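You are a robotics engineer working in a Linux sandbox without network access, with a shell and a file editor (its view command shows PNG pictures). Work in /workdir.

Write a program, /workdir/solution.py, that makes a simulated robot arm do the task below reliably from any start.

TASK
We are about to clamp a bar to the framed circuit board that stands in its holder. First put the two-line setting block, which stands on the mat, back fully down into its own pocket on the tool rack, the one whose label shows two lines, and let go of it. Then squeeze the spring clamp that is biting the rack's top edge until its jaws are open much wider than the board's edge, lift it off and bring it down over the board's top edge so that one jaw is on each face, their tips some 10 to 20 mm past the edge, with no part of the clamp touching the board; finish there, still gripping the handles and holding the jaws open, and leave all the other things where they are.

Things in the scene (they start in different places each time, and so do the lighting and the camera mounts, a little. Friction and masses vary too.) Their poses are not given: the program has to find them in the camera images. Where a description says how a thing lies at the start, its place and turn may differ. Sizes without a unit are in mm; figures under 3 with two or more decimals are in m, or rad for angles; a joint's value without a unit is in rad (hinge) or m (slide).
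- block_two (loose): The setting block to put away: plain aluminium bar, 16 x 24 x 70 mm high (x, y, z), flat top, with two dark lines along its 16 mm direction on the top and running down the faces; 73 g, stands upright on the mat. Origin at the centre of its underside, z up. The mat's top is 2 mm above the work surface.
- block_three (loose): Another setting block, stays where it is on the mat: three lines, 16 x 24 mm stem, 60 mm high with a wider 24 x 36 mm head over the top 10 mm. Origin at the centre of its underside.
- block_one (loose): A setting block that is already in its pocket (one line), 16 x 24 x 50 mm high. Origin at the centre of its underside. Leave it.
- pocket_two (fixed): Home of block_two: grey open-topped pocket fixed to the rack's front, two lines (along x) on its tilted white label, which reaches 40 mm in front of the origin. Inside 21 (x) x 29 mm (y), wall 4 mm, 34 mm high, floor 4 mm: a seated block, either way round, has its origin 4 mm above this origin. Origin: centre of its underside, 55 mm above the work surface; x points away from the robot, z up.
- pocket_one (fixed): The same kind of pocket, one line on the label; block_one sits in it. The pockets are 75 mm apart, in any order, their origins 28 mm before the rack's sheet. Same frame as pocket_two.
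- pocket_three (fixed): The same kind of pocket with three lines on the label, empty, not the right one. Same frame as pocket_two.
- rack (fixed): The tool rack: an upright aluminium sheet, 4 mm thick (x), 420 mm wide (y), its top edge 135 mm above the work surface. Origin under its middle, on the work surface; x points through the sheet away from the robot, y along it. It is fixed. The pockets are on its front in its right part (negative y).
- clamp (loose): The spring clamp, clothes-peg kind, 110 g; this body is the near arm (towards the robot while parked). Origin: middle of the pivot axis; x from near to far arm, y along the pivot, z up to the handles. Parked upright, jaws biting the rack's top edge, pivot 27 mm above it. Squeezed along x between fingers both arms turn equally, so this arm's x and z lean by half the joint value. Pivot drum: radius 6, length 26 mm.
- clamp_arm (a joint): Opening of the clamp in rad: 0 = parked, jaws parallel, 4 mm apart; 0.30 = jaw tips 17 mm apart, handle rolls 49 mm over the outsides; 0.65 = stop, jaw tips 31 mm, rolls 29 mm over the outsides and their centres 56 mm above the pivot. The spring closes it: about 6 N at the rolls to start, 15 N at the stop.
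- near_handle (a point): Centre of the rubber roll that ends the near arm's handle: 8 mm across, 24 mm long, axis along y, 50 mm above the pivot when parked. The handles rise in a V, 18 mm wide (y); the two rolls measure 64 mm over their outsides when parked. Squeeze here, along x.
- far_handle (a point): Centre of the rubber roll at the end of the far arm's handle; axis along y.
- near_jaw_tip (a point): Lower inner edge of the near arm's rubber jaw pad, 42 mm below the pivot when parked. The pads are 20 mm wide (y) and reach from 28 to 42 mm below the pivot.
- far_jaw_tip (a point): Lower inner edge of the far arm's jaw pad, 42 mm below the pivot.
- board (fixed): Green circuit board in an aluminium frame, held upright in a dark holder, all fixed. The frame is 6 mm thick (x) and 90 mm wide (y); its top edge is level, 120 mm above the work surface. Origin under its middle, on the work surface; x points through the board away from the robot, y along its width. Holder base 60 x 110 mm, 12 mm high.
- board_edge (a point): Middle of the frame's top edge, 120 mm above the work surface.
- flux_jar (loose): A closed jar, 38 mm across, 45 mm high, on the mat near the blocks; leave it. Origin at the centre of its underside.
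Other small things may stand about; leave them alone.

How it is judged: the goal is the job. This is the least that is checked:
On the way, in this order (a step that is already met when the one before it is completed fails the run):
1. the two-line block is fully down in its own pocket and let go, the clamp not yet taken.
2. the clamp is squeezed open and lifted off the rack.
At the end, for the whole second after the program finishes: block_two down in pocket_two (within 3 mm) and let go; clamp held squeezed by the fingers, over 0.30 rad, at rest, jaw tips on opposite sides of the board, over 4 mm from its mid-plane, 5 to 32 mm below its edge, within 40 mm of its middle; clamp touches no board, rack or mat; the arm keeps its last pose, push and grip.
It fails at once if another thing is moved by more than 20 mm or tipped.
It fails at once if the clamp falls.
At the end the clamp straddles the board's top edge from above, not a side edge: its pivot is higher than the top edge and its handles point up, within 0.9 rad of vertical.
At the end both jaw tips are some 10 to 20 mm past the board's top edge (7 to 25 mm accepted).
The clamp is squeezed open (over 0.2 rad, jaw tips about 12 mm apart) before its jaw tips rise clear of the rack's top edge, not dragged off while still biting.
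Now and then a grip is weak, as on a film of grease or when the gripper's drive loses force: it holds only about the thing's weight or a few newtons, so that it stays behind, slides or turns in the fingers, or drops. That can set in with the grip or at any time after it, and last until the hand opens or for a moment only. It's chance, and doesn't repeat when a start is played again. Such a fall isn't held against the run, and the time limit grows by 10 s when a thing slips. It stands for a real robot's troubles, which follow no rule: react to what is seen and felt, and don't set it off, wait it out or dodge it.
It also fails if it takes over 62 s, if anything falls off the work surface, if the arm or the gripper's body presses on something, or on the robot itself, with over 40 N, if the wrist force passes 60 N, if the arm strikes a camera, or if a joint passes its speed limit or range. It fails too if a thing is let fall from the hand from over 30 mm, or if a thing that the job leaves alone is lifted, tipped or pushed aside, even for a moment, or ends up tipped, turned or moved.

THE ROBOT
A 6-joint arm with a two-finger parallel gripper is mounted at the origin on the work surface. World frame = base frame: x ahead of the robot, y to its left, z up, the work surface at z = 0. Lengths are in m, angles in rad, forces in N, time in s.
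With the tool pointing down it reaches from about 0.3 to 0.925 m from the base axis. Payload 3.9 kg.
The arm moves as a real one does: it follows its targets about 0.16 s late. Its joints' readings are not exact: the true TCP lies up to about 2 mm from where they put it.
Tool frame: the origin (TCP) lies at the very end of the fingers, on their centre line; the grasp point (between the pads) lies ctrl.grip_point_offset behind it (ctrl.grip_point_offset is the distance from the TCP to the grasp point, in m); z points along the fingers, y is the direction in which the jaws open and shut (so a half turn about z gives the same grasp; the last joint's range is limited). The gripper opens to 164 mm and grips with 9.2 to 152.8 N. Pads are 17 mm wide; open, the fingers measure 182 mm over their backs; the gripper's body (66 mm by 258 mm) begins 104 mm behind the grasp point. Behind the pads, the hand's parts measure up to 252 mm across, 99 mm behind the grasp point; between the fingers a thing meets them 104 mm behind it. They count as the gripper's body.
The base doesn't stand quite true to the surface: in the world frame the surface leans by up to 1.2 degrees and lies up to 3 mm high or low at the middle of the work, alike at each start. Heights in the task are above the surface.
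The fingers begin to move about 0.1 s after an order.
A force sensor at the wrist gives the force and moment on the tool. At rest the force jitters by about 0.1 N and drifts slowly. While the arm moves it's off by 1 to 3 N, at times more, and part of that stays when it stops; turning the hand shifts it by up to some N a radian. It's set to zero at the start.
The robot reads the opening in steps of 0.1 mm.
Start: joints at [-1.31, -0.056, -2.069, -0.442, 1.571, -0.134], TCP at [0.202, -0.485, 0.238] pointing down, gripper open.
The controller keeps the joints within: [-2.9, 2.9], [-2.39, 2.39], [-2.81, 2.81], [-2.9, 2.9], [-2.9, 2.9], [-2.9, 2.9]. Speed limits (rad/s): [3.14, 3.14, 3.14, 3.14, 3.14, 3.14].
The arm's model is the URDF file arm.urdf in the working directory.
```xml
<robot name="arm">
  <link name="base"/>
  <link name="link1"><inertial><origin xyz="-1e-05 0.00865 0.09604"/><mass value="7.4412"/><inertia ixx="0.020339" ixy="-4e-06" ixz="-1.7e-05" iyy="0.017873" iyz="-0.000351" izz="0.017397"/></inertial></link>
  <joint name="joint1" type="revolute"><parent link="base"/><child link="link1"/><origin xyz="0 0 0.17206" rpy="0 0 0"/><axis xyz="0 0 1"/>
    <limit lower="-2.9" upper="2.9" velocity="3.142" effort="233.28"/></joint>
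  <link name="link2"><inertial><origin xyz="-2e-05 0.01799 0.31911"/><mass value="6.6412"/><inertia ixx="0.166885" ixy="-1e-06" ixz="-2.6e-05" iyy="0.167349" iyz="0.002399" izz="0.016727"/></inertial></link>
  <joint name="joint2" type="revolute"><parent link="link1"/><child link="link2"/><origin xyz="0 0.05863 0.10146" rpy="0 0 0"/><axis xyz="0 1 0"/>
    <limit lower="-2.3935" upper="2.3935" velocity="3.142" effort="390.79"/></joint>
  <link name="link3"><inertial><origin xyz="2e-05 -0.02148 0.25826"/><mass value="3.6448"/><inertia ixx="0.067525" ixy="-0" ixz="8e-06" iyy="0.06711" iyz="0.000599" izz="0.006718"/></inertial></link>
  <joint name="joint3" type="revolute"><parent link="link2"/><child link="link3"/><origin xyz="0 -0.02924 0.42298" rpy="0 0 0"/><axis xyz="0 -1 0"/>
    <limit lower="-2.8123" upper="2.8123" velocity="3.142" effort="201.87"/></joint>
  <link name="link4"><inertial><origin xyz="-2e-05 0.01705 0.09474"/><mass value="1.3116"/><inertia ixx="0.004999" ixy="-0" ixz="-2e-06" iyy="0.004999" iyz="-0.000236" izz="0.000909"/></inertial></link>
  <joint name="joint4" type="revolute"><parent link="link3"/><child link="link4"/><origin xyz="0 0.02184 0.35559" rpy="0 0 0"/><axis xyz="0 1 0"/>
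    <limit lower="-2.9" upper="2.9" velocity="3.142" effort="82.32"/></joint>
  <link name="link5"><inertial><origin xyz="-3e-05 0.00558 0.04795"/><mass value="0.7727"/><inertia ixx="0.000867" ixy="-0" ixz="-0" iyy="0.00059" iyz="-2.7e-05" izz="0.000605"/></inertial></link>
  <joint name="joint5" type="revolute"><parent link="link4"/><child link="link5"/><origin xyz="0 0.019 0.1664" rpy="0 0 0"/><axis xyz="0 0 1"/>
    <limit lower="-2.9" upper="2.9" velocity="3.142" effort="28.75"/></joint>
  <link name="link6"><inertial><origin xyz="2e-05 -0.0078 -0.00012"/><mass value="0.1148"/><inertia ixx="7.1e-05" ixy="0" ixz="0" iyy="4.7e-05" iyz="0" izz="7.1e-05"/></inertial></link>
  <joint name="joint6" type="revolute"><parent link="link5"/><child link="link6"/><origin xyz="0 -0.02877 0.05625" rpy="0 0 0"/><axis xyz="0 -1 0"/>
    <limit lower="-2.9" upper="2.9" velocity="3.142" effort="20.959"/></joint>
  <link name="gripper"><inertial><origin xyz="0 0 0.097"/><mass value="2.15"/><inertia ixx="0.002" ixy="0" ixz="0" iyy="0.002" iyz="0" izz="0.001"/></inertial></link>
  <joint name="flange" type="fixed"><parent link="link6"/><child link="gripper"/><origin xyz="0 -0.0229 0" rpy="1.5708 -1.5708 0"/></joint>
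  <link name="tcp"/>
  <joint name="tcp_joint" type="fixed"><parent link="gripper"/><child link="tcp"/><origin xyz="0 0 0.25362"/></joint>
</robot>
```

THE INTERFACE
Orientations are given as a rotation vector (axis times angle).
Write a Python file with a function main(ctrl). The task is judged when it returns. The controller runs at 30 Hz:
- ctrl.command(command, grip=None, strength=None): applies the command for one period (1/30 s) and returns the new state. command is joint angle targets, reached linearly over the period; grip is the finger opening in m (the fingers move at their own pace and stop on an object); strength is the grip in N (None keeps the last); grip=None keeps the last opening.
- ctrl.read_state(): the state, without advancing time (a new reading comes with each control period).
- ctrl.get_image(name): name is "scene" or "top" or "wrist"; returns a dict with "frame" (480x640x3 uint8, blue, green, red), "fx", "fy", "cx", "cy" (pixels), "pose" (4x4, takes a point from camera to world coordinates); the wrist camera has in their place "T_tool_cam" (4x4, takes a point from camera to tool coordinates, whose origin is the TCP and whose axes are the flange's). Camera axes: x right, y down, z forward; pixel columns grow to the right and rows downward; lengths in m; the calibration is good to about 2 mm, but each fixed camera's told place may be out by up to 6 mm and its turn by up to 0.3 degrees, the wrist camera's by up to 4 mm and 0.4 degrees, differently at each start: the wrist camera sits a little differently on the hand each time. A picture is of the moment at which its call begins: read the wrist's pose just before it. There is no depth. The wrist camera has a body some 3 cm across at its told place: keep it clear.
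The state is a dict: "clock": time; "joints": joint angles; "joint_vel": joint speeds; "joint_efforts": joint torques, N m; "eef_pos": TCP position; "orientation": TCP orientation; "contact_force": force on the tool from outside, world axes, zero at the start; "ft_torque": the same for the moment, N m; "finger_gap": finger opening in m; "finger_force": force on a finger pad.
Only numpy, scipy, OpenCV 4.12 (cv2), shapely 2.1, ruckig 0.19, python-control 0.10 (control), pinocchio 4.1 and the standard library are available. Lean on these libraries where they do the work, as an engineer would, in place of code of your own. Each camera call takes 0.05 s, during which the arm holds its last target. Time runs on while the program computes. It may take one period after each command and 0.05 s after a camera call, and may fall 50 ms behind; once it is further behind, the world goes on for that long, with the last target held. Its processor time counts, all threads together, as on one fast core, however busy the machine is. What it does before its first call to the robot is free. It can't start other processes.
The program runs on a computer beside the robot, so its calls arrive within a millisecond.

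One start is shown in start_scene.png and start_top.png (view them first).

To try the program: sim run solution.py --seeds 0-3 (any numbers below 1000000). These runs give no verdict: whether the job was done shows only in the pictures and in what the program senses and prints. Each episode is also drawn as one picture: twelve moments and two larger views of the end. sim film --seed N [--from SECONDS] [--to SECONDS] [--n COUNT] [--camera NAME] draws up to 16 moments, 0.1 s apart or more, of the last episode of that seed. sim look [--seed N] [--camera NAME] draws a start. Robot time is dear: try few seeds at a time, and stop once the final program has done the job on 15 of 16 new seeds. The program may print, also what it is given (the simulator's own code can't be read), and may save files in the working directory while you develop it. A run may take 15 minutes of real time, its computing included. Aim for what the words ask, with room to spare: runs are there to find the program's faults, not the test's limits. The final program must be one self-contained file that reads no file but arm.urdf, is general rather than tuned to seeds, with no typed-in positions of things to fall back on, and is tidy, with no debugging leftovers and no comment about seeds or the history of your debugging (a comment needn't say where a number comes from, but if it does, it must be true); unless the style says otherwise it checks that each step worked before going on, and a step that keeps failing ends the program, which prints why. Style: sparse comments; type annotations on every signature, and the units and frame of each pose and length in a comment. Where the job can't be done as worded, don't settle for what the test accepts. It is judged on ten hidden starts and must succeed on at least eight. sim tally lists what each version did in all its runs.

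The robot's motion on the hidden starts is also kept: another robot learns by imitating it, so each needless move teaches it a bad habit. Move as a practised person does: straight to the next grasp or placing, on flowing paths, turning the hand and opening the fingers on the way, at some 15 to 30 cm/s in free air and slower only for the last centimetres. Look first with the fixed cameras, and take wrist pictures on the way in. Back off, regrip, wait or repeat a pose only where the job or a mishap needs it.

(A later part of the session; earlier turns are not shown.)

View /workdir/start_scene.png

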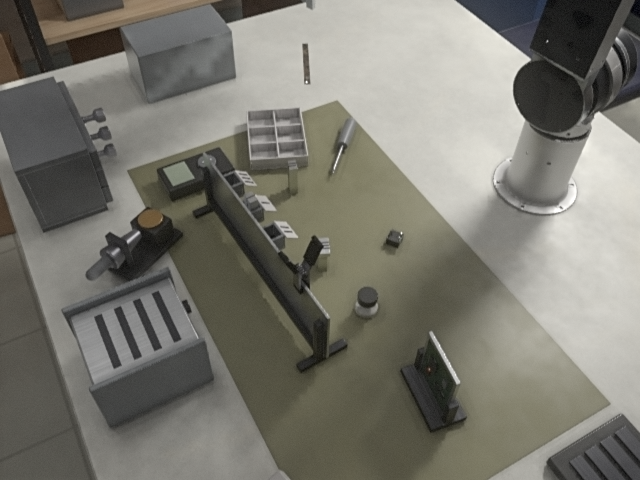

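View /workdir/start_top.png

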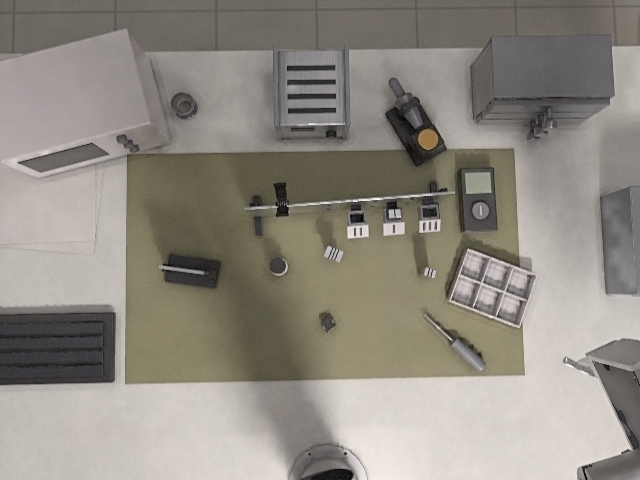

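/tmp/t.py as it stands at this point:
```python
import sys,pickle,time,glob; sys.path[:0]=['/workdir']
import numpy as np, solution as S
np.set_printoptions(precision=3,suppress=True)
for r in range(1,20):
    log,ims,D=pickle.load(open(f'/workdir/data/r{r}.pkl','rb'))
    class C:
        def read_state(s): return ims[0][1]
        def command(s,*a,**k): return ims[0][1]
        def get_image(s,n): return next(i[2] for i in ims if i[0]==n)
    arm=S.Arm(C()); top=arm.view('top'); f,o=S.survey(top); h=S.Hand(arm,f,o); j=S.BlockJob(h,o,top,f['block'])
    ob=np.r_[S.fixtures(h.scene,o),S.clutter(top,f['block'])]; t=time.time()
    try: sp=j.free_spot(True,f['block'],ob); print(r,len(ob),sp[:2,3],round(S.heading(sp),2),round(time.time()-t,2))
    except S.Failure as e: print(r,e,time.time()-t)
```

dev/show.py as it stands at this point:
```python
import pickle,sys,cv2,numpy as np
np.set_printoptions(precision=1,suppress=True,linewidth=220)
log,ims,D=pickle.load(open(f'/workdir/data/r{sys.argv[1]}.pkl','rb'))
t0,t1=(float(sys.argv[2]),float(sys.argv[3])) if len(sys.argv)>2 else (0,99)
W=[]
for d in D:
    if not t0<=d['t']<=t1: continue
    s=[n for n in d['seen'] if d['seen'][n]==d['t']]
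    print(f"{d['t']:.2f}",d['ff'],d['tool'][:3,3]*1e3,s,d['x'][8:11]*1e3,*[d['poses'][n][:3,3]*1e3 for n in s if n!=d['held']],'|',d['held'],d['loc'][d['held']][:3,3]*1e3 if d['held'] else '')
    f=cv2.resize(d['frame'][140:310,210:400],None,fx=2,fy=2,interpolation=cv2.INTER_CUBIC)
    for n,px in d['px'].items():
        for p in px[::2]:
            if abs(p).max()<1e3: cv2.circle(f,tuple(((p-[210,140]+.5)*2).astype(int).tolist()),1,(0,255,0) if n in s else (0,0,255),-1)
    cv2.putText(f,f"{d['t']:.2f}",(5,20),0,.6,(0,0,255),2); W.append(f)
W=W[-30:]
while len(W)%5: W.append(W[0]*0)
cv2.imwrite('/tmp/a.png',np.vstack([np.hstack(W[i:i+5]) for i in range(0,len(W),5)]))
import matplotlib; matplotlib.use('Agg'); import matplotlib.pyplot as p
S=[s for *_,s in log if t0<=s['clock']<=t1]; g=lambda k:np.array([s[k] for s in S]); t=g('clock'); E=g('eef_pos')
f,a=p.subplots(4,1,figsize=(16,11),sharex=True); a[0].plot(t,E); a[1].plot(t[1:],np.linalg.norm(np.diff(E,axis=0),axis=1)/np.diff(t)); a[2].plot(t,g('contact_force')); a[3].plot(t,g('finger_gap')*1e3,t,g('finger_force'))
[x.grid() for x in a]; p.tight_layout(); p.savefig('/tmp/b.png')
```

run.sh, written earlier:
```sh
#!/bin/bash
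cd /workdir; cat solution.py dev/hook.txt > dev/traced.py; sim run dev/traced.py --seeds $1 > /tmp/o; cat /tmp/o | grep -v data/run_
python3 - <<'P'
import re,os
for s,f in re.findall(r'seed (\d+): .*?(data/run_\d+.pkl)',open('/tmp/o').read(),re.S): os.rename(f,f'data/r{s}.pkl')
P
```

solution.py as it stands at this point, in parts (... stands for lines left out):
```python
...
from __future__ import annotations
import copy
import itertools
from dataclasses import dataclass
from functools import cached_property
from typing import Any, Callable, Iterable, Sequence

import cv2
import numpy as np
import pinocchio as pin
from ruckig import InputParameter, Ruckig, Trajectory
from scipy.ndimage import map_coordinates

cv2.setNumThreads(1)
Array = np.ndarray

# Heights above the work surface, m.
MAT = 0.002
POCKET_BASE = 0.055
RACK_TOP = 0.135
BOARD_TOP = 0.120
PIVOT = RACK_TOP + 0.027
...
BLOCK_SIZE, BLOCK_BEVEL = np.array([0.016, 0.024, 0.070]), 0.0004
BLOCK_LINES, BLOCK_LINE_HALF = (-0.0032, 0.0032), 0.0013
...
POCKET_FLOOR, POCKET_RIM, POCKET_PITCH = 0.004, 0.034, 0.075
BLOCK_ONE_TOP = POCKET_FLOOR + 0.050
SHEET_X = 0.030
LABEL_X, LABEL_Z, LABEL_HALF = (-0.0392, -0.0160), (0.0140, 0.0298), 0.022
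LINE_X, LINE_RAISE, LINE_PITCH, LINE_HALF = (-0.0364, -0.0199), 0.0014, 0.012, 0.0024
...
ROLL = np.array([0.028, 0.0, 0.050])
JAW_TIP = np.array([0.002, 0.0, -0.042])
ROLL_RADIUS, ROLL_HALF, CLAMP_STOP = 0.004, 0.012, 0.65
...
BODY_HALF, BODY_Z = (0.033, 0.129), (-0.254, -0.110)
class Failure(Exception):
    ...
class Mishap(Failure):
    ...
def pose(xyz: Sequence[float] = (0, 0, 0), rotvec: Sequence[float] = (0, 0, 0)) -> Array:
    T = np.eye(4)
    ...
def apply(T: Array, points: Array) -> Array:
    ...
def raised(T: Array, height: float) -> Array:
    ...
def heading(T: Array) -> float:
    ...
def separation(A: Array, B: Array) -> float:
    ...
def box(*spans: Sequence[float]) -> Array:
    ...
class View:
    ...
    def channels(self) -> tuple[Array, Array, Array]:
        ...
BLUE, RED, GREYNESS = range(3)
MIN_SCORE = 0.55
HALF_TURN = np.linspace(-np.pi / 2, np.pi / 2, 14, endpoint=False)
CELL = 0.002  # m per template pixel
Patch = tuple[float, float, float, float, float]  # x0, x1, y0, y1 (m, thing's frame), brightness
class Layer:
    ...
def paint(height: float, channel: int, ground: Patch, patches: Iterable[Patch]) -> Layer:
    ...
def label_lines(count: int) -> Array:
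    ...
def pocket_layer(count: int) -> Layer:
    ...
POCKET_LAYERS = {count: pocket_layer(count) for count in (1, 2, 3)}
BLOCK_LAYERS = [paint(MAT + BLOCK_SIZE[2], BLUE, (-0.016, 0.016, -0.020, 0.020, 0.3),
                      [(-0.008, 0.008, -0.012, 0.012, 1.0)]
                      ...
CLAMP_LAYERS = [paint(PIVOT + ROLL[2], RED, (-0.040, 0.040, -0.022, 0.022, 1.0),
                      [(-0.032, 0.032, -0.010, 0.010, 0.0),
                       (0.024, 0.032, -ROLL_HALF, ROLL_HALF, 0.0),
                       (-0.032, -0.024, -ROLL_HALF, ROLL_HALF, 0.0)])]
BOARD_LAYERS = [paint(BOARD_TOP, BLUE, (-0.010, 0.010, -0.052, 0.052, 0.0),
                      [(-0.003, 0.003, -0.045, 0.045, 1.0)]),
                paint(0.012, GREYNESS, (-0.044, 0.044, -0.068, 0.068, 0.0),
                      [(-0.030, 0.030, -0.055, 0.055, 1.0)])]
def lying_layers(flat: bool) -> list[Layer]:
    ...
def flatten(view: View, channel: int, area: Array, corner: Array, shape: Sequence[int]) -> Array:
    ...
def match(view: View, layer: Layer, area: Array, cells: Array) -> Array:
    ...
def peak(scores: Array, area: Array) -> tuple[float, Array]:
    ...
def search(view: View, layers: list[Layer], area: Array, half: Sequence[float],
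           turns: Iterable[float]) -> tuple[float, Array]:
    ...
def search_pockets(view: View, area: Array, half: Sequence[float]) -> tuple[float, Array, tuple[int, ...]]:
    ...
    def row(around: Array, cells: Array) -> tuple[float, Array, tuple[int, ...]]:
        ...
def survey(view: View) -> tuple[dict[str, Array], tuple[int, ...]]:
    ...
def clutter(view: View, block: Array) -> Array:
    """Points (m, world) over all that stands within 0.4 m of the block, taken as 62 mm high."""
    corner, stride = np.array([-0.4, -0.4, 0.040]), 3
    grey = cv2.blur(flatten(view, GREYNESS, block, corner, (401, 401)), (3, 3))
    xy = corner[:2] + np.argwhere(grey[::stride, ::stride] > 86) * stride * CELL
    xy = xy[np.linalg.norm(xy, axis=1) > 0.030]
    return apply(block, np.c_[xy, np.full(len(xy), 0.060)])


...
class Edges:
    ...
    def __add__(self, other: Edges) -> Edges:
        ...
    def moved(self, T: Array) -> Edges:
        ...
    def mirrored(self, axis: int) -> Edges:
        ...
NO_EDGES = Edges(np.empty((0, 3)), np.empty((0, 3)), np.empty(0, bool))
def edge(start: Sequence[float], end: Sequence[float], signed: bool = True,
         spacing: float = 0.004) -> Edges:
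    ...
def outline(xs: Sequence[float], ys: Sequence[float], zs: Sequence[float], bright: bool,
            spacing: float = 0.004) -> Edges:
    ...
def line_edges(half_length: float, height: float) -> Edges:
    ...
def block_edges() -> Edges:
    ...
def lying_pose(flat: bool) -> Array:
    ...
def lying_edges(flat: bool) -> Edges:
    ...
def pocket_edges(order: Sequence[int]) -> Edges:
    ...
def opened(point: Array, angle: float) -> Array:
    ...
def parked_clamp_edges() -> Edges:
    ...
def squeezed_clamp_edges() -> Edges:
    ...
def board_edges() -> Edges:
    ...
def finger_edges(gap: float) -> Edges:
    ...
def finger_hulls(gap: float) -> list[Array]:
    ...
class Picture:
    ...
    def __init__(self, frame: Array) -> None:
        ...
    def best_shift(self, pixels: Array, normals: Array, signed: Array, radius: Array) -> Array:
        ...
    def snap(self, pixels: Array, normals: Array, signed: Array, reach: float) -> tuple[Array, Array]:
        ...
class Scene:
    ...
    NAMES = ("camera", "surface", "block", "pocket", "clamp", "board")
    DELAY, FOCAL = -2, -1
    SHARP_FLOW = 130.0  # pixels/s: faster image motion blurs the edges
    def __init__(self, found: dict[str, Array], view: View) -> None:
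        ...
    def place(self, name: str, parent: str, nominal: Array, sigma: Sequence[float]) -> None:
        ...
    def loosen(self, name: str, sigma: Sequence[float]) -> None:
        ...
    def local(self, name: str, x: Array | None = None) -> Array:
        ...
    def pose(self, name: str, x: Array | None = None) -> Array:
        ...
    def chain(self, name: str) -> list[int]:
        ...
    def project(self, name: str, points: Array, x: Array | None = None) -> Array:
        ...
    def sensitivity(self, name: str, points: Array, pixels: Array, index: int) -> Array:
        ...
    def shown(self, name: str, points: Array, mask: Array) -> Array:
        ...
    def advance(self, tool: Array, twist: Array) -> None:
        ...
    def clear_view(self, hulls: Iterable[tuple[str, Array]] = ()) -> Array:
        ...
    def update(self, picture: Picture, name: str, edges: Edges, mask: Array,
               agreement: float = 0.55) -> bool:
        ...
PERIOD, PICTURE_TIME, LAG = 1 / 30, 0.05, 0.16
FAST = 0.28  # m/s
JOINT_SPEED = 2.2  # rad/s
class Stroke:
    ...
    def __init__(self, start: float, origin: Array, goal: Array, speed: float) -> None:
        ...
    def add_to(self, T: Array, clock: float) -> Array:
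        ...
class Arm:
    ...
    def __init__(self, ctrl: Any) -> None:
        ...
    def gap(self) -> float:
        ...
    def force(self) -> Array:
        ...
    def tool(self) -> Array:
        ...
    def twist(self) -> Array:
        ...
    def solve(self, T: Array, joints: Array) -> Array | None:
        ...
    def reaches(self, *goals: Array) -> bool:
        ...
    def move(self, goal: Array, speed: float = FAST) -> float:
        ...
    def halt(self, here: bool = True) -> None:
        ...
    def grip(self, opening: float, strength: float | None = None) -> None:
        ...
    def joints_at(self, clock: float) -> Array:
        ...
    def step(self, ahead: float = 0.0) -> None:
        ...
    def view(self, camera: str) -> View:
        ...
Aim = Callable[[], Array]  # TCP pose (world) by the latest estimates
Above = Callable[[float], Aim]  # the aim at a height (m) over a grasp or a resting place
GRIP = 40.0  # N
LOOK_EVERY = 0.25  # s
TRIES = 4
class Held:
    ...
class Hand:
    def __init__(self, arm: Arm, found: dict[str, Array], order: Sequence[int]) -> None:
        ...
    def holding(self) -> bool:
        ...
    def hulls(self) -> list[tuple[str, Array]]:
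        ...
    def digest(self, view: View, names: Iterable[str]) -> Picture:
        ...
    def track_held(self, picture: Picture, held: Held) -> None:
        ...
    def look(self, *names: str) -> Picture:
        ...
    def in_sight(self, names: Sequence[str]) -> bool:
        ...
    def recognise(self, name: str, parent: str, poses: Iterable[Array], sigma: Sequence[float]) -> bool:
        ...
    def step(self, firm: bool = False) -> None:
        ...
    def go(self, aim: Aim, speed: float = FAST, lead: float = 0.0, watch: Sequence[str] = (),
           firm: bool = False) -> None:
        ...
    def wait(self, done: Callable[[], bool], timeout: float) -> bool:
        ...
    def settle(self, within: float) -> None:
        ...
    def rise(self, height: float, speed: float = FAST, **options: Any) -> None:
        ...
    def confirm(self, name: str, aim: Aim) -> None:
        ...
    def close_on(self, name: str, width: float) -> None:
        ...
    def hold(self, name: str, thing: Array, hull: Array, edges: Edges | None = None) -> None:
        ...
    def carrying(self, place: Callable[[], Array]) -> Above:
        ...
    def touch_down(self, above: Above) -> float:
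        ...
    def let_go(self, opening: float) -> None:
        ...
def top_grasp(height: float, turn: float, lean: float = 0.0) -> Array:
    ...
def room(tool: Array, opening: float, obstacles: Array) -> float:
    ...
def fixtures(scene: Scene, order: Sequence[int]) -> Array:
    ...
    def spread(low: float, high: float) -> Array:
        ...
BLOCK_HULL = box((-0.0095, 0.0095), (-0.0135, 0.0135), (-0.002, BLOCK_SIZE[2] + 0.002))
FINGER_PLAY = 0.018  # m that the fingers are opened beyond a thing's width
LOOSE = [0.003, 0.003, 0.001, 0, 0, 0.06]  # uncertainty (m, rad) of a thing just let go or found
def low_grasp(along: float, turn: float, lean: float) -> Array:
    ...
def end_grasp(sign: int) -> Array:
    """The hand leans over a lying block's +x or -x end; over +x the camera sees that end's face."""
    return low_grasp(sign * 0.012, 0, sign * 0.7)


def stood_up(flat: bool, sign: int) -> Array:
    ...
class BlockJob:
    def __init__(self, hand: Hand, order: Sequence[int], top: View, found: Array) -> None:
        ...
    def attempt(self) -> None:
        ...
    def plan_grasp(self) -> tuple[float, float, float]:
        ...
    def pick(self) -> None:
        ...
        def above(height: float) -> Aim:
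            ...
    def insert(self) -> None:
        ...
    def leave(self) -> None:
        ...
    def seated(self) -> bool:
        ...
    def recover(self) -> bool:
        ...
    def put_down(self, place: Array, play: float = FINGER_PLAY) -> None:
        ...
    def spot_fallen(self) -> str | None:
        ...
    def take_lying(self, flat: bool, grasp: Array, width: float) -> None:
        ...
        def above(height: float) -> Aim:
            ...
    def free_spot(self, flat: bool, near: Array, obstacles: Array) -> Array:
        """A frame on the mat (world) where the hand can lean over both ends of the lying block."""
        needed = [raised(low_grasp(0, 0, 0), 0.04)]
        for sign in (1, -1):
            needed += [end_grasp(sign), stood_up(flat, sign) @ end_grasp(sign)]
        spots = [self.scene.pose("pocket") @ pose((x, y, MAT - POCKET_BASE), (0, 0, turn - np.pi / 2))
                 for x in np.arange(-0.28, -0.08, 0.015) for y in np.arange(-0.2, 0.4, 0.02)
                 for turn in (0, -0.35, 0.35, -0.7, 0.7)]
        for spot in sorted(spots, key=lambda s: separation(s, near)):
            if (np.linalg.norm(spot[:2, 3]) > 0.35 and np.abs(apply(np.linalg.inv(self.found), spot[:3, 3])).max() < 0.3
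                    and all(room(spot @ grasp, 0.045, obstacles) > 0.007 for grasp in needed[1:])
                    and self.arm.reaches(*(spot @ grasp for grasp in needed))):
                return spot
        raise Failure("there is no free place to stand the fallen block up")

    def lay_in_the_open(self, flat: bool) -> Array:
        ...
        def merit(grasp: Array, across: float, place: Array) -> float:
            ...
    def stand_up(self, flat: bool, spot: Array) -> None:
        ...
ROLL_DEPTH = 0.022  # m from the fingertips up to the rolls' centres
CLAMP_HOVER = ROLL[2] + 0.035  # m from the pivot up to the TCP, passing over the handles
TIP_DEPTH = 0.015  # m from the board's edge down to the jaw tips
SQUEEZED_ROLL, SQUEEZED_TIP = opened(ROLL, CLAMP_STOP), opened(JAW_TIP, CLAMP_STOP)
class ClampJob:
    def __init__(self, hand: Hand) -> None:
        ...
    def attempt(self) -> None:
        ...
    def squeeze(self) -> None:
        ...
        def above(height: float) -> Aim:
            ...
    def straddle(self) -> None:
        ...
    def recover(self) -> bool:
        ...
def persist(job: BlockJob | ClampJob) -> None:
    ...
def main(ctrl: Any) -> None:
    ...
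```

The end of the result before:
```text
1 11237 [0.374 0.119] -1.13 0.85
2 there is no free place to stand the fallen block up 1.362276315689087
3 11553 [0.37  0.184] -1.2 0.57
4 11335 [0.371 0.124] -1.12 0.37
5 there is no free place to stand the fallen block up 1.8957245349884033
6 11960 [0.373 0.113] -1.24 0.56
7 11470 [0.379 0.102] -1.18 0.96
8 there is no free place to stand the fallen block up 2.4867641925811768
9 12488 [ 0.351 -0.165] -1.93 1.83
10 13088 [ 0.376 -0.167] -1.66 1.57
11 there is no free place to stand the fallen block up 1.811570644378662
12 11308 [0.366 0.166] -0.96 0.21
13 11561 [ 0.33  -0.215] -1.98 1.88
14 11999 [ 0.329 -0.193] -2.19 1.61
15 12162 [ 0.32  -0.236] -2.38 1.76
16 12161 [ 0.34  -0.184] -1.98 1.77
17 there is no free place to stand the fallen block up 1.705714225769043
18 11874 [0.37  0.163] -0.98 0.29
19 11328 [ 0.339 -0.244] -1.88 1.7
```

```bash
cd /workdir; python3 - <<'E'
s=open('solution.py').read()
def R(a,b):
    global s
    assert a in s,a
    s=s.replace(a,b)
R("for turn in (0, -0.35, 0.35, -0.7, 0.7)]","for turn in np.arange(-0.8, 0.9, 0.2)]")
R("obstacles) > 0.007 for","obstacles) > 0.005 for")
R("""    xy = corner[:2] + np.argwhere(grey[::stride, ::stride] > 86) * stride * CELL
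""","""    taken = grey[::stride, ::stride] > 86
    taken[binary_erosion(taken, iterations=2) & (np.indices(taken.shape) % 3).any(axis=0)] = False
    xy = corner[:2] + np.argwhere(taken) * stride * CELL
""")
R("import map_coordinates","import binary_erosion, map_coordinates")
R("low_grasp(sign * 0.012, 0, sign * 0.7)","low_grasp(sign * 0.020, 0, sign * 0.6)")
open('solution.py','w').write(s)
E
OMP_NUM_THREADS=1 python3 /tmp/t.py
```

```text
1 5675 [0.374 0.119] -1.08 0.91
2 there is no free place to stand the fallen block up 1.4816689491271973
3 5693 [0.371 0.164] -0.95 0.32
4 5391 [0.381 0.166] -0.87 0.23
5 there is no free place to stand the fallen block up 1.5640215873718262
6 5882 [0.373 0.113] -1.39 0.82
7 5610 [0.379 0.102] -1.13 0.91
8 5964 [ 0.368 -0.119] -1.84 1.46
9 5659 [ 0.396 -0.165] -1.58 1.24
10 5882 [ 0.4   -0.069] -1.46 1.25
11 there is no free place to stand the fallen block up 1.9225926399230957
12 5710 [0.368 0.186] -0.86 0.26
13 5758 [ 0.346 -0.196] -1.83 1.9
14 5578 [ 0.329 -0.193] -2.09 1.69
15 5375 [ 0.32  -0.236] -2.08 1.3
16 5492 [ 0.385 -0.187] -1.63 1.27
17 5614 [ 0.364 -0.128] -1.8 0.95
18 5710 [0.37  0.163] -0.88 0.22
19 5672 [ 0.397 -0.201] -1.53 1.22
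```

```bash
cd /workdir; (dev/run.sh 20 "('clamp',0,9,0.042)"; dev/run.sh 21 "('clamp',0.25,0.6,0.045)"; dev/run.sh 22 "('clamp',2.1,9,0.045)"; dev/run.sh 19 "('block',0.7,0.2,0.002)") | grep -v '^1 run' | cut -c1-420
```

```text
seed 20: stopped at 6.73 s: the program stopped with an error, or used up its computing time (6.73 s, 0.18 s of it while the program computed)
  peaks (forces smoothed over 0.04 s; joint_speed as a share of its limit): {'wrist_N': 2.65, 'joint_speed': 0.36}
    Traceback (most recent call last):
      File "/workdir/dev/traced.py", line 1268, in main
        try: _main(r)
             ~~~~~^^^
      File "/workdir/dev/traced.py", line 1236, in main
        persist(BlockJob(hand, order, top, found["block"]))
        ~~~~~~~^^^^^^^^^^^^^^^^^^^^^^^^^^^^^^^^^^^^^^^^^^^^
      File "/workdir/dev/traced.py", line 1222, in persist
        job.attempt()
        ~~~~~~~~~~~^^
      File "/workdir/dev/traced.py", line 927, in attempt
        self.insert()
        ~~~~~~~~~~~^^
      File "/workdir/dev/traced.py", line 976, in insert
        hand.go(above(mouth), 0.08, lead=0.15, watch=("pocket",))
        ~~~~~~~^^^^^^^^^^^^^^^^^^^^^^^^^^^^^^^^^^^^^^^^^^^^^^^^^^
      File "/workdir/dev/traced.py", line 794, in go
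        self.look(*watch)
        ~~~~~~~~~^^^^^^^^
      File "/workdir/dev/traced.py", line 754, in look
        return self.digest(self.arm.view("wrist"), names)
               ~~~~~~~~~~~^^^^^^^^^^^^^^^^^^^^^^^^^^^^^^^
      File "/workdir/dev/traced.py", line 1262, in _digest
        px={n:sc.project(n,(self.held.edges if self.held and self.held.name==n else self.edges[n]).points) for n in self.edges}))
                           ^^^^^^^^^^^^^^^^^^^^^^^^^^^^^^^^^^^^^^^^^^^^^^^^^^^^^^^^^^^^^^^^^^^^^^^^^^^^^^
    AttributeError: 'NoneType' object has no attribute 'points'
seed 20 drawn, picture: /workdir/pics/film_41_20.png
seed 21: stopped at 6.24 s: the program stopped with an error, or used up its computing time (6.24 s, 0.19 s of it while the program computed)
  peaks (forces smoothed over 0.04 s; joint_speed as a share of its limit): {'wrist_N': 2.52, 'joint_speed': 0.32}
    Traceback (most recent call last):
      File "/workdir/dev/traced.py", line 1268, in main
        try: _main(r)
             ~~~~~^^^
      File "/workdir/dev/traced.py", line 1236, in main
        persist(BlockJob(hand, order, top, found["block"]))
        ~~~~~~~^^^^^^^^^^^^^^^^^^^^^^^^^^^^^^^^^^^^^^^^^^^^
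      File "/workdir/dev/traced.py", line 1222, in persist
        job.attempt()
        ~~~~~~~~~~~^^
      File "/workdir/dev/traced.py", line 927, in attempt
        self.insert()
        ~~~~~~~~~~~^^
      File "/workdir/dev/traced.py", line 976, in insert
        hand.go(above(mouth), 0.08, lead=0.15, watch=("pocket",))
        ~~~~~~~^^^^^^^^^^^^^^^^^^^^^^^^^^^^^^^^^^^^^^^^^^^^^^^^^^
      File "/workdir/dev/traced.py", line 794, in go
        self.look(*watch)
        ~~~~~~~~~^^^^^^^^
      File "/workdir/dev/traced.py", line 754, in look
        return self.digest(self.arm.view("wrist"), names)
               ~~~~~~~~~~~^^^^^^^^^^^^^^^^^^^^^^^^^^^^^^^
      File "/workdir/dev/traced.py", line 1262, in _digest
        px={n:sc.project(n,(self.held.edges if self.held and self.held.name==n else self.edges[n]).points) for n in self.edges}))
                           ^^^^^^^^^^^^^^^^^^^^^^^^^^^^^^^^^^^^^^^^^^^^^^^^^^^^^^^^^^^^^^^^^^^^^^^^^^^^^^
    AttributeError: 'NoneType' object has no attribute 'points'
seed 21 drawn, picture: /workdir/pics/film_42_21.png
seed 22: stopped at 3.98 s: the program stopped with an error, or used up its computing time (3.98 s, 0.17 s of it while the program computed)
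  peaks (forces smoothed over 0.04 s; joint_speed as a share of its limit): {'wrist_N': 2.42, 'joint_speed': 0.22}
    Traceback (most recent call last):
      File "/workdir/dev/traced.py", line 1268, in main
        try: _main(r)
             ~~~~~^^^
      File "/workdir/dev/traced.py", line 1236, in main
        persist(BlockJob(hand, order, top, found["block"]))
        ~~~~~~~^^^^^^^^^^^^^^^^^^^^^^^^^^^^^^^^^^^^^^^^^^^^
      File "/workdir/dev/traced.py", line 1222, in persist
        job.attempt()
        ~~~~~~~~~~~^^
      File "/workdir/dev/traced.py", line 927, in attempt
        self.insert()
        ~~~~~~~~~~~^^
      File "/workdir/dev/traced.py", line 974, in insert
        hand.rise(above(carry)()[2, 3], lead=0.45, watch=("pocket",), firm=True)
        ~~~~~~~~~^^^^^^^^^^^^^^^^^^^^^^^^^^^^^^^^^^^^^^^^^^^^^^^^^^^^^^^^^^^^^^^
      File "/workdir/dev/traced.py", line 812, in rise
        self.go(lambda: goal, speed, **options)
        ~~~~~~~^^^^^^^^^^^^^^^^^^^^^^^^^^^^^^^^
      File "/workdir/dev/traced.py", line 794, in go
        self.look(*watch)
        ~~~~~~~~~^^^^^^^^
      File "/workdir/dev/traced.py", line 754, in look
        return self.digest(self.arm.view("wrist"), names)
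               ~~~~~~~~~~~^^^^^^^^^^^^^^^^^^^^^^^^^^^^^^^
      File "/workdir/dev/traced.py", line 1262, in _digest
        px={n:sc.project(n,(self.held.edges if self.held and self.held.name==n else self.edges[n]).points) for n in self.edges}))
                           ^^^^^^^^^^^^^^^^^^^^^^^^^^^^^^^^^^^^^^^^^^^^^^^^^^^^^^^^^^^^^^^^^^^^^^^^^^^^^^
    AttributeError: 'NoneType' object has no attribute 'points'
seed 22 drawn, picture: /workdir/pics/film_43_22.png
seed 19: stopped at 4.23 s: the program stopped with an error, or used up its computing time (4.23 s, 0.18 s of it while the program computed)
  peaks (forces smoothed over 0.04 s; joint_speed as a share of its limit): {'wrist_N': 2.2, 'joint_speed': 0.33}
    Traceback (most recent call last):
      File "/workdir/dev/traced.py", line 1268, in main
        try: _main(r)
             ~~~~~^^^
      File "/workdir/dev/traced.py", line 1236, in main
        persist(BlockJob(hand, order, top, found["block"]))
        ~~~~~~~^^^^^^^^^^^^^^^^^^^^^^^^^^^^^^^^^^^^^^^^^^^^
      File "/workdir/dev/traced.py", line 1222, in persist
        job.attempt()
        ~~~~~~~~~~~^^
      File "/workdir/dev/traced.py", line 927, in attempt
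        self.insert()
        ~~~~~~~~~~~^^
      File "/workdir/dev/traced.py", line 974, in insert
        hand.rise(above(carry)()[2, 3], lead=0.45, watch=("pocket",), firm=True)
        ~~~~~~~~~^^^^^^^^^^^^^^^^^^^^^^^^^^^^^^^^^^^^^^^^^^^^^^^^^^^^^^^^^^^^^^^
      File "/workdir/dev/traced.py", line 812, in rise
        self.go(lambda: goal, speed, **options)
        ~~~~~~~^^^^^^^^^^^^^^^^^^^^^^^^^^^^^^^^
      File "/workdir/dev/traced.py", line 794, in go
        self.look(*watch)
        ~~~~~~~~~^^^^^^^^
      File "/workdir/dev/traced.py", line 754, in look
        return self.digest(self.arm.view("wrist"), names)
               ~~~~~~~~~~~^^^^^^^^^^^^^^^^^^^^^^^^^^^^^^^
      File "/workdir/dev/traced.py", line 1262, in _digest
        px={n:sc.project(n,(self.held.edges if self.held and self.held.name==n else self.edges[n]).points) for n in self.edges}))
                           ^^^^^^^^^^^^^^^^^^^^^^^^^^^^^^^^^^^^^^^^^^^^^^^^^^^^^^^^^^^^^^^^^^^^^^^^^^^^^^
    AttributeError: 'NoneType' object has no attribute 'points'
seed 19 drawn, picture: /workdir/pics/film_44_19.png
```

```bash
cd /workdir; sed -i 's/if self.held and self.held.name==n else/if self.held and self.held.edges and self.held.name==n else/' dev/hook.txt; dev/run.sh 20 "('clamp',0,9,0.042)" | cut -c1-420 | tee /tmp/o2; grep -q Traceback /tmp/o2 || (dev/run.sh 21 "('clamp',0.25,0.6,0.045)"; dev/run.sh 22 "('clamp',2.1,9,0.045)"; dev/run.sh 19 "('block',0.7,0.2,0.002)") | grep -v '^1 run' | cut -c1-420
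```

```text
seed 20: ran (18.76 s, 0.23 s of it while the program computed)
  peaks (forces smoothed over 0.04 s; joint_speed as a share of its limit): {'wrist_N': 5.97, 'joint_speed': 0.36}
    seat 1.8 [-1.6  1.8  7. ]
    At 11.4 s the clamp slipped in the fingers.
    At 11.5 s the clamp slipped in the fingers.
    Done: the block is in its pocket and the open clamp straddles the board. [(11.1, [0.0, 0.4, -0.1], 0.85), (14.2, [0.0, 0.3, -0.8], 0.8), (14.5, [0.1, 0.1, -0.4], 0.85), (16.1, [-0.0, -0.1, 0.7], 0.7), (16.4, [0.1, 0.2, -0.4], 0.7), (16.8, [0.1, 0.1, -0.7], 0.63), (17.1, [-0.0, -0.0, 0.2], 0.75)]
seed 20 drawn, picture: /workdir/pics/film_45_20.png
1 run
seed 21: ran (13.88 s, 0.2 s of it while the program computed)
  peaks (forces smoothed over 0.04 s; joint_speed as a share of its limit): {'wrist_N': 6.57, 'joint_speed': 0.54}
    seat 1.1 [-0.9  0.1  4.8]
    At 11.4 s the clamp slipped in the fingers.
    Stopped: the clamp fell out of reach of the fingers.
seed 21 drawn, picture: /workdir/pics/film_46_21.png
seed 22: ran (25.44 s, 0.21 s of it while the program computed)
  peaks (forces smoothed over 0.04 s; joint_speed as a share of its limit): {'wrist_N': 6.74, 'joint_speed': 0.35}
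    seat 0.3 [-0.7 -0.   3.4]
    At 12.7 s the clamp slipped in the fingers.
    At 15.7 s the clamp slipped in the fingers.
    Done: the block is in its pocket and the open clamp straddles the board. [(10.3, [0.1, 0.2, -1.0], 0.62), (10.6, [0.2, 0.1, -0.9], 0.65), (11.9, [-2.0, -0.2, 0.5], 0.65), (12.2, [-1.7, -0.2, 0.4], 0.77), (15.4, [0.2, -0.1, -7.8], 0.73), (21.4, [0.2, 0.4, 1.0], 0.7), (22.8, [0.0, 0.1, -0.3], 0.72), (23.2, [0.1, 0.1, -0.3], 0.73), (23.5, [0.0, 0.1, -0.3], 0.72), (23.8, [0.1, 0.1, -0.4], 0.7)]
seed 22 drawn, picture: /workdir/pics/film_47_22.png
seed 19: ran (34.58 s, 1.02 s of it while the program computed)
  peaks (forces smoothed over 0.04 s; joint_speed as a share of its limit): {'wrist_N': 16.91, 'joint_speed': 0.44}
    At 5.2 s the block slipped in the fingers.
    {'upright': 0.68, 'flat': 0.59, 'on edge': 0.94}
    end True 1.0
    seat -0.8 [-1.5 -0.   6.3]
    Done: the block is in its pocket and the open clamp straddles the board. [(29.2, [0.3, -0.3, -0.7], 0.75), (29.6, [0.2, -0.1, -0.2], 0.77), (31.1, [0.1, -0.3, -0.0], 0.75), (31.4, [0.0, -0.4, 0.6], 0.68), (31.8, [0.1, -0.4, 0.6], 0.72), (32.1, [0.1, -0.4, 0.5], 0.63)]
seed 19 drawn, picture: /workdir/pics/film_48_19.png
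```

```bash
cd /workdir; python3 dev/show.py 22 12 17; cp /tmp/a.png /tmp/a22.png; python3 dev/show.py 21 10.5 14;  sim film --seed 21 --from 11 --to 12.5 --n 16 --camera wrist
```

View /tmp/a22.png

View /workdir/pics/film_46_21.png

```text
12.25 3 [474.2 212.3 203.3] ['clamp', 'board'] [-2.   0.2  9.1] [472.1 212.3  -1. ] | clamp [ 0.  -0.  35.5]
13.73 3 [474.  212.3 229.7] [] [-2.   0.2  9.1] | None 
14.08 3 [474.7 213.9 226.7] ['clamp'] [-2.1 -0.4  8.6] [473.3 214.9 141.7] | None 
14.43 3 [473.6 214.9 199.8] ['clamp'] [-2.1 -0.3  8.6] [473.2 214.9 142.1] | None 
14.78 3 [473.3 214.8 173.5] ['clamp'] [-2.1  0.1  8.7] [473.2 215.  142.8] | None 
15.43 3 [473.5 214.9 170.5] ['clamp'] [-2.1  0.1  8.7] | clamp [ 1.2 -0.  27.6]
10.80 3 [624.4  21.2 187.3] ['clamp'] [-2.8  6.5 14.8] | clamp [ 0.1 -0.  35.6]
11.15 3 [623.8  21.3 199.7] ['clamp'] [-2.8  6.5 14.8] | clamp [ 0.1 -0.  35.6]
12.23 3 [625.1  21.2 243.6] [] [-2.8  6.5 14.8] | None 
picture: /workdir/pics/part_2_21.png
```

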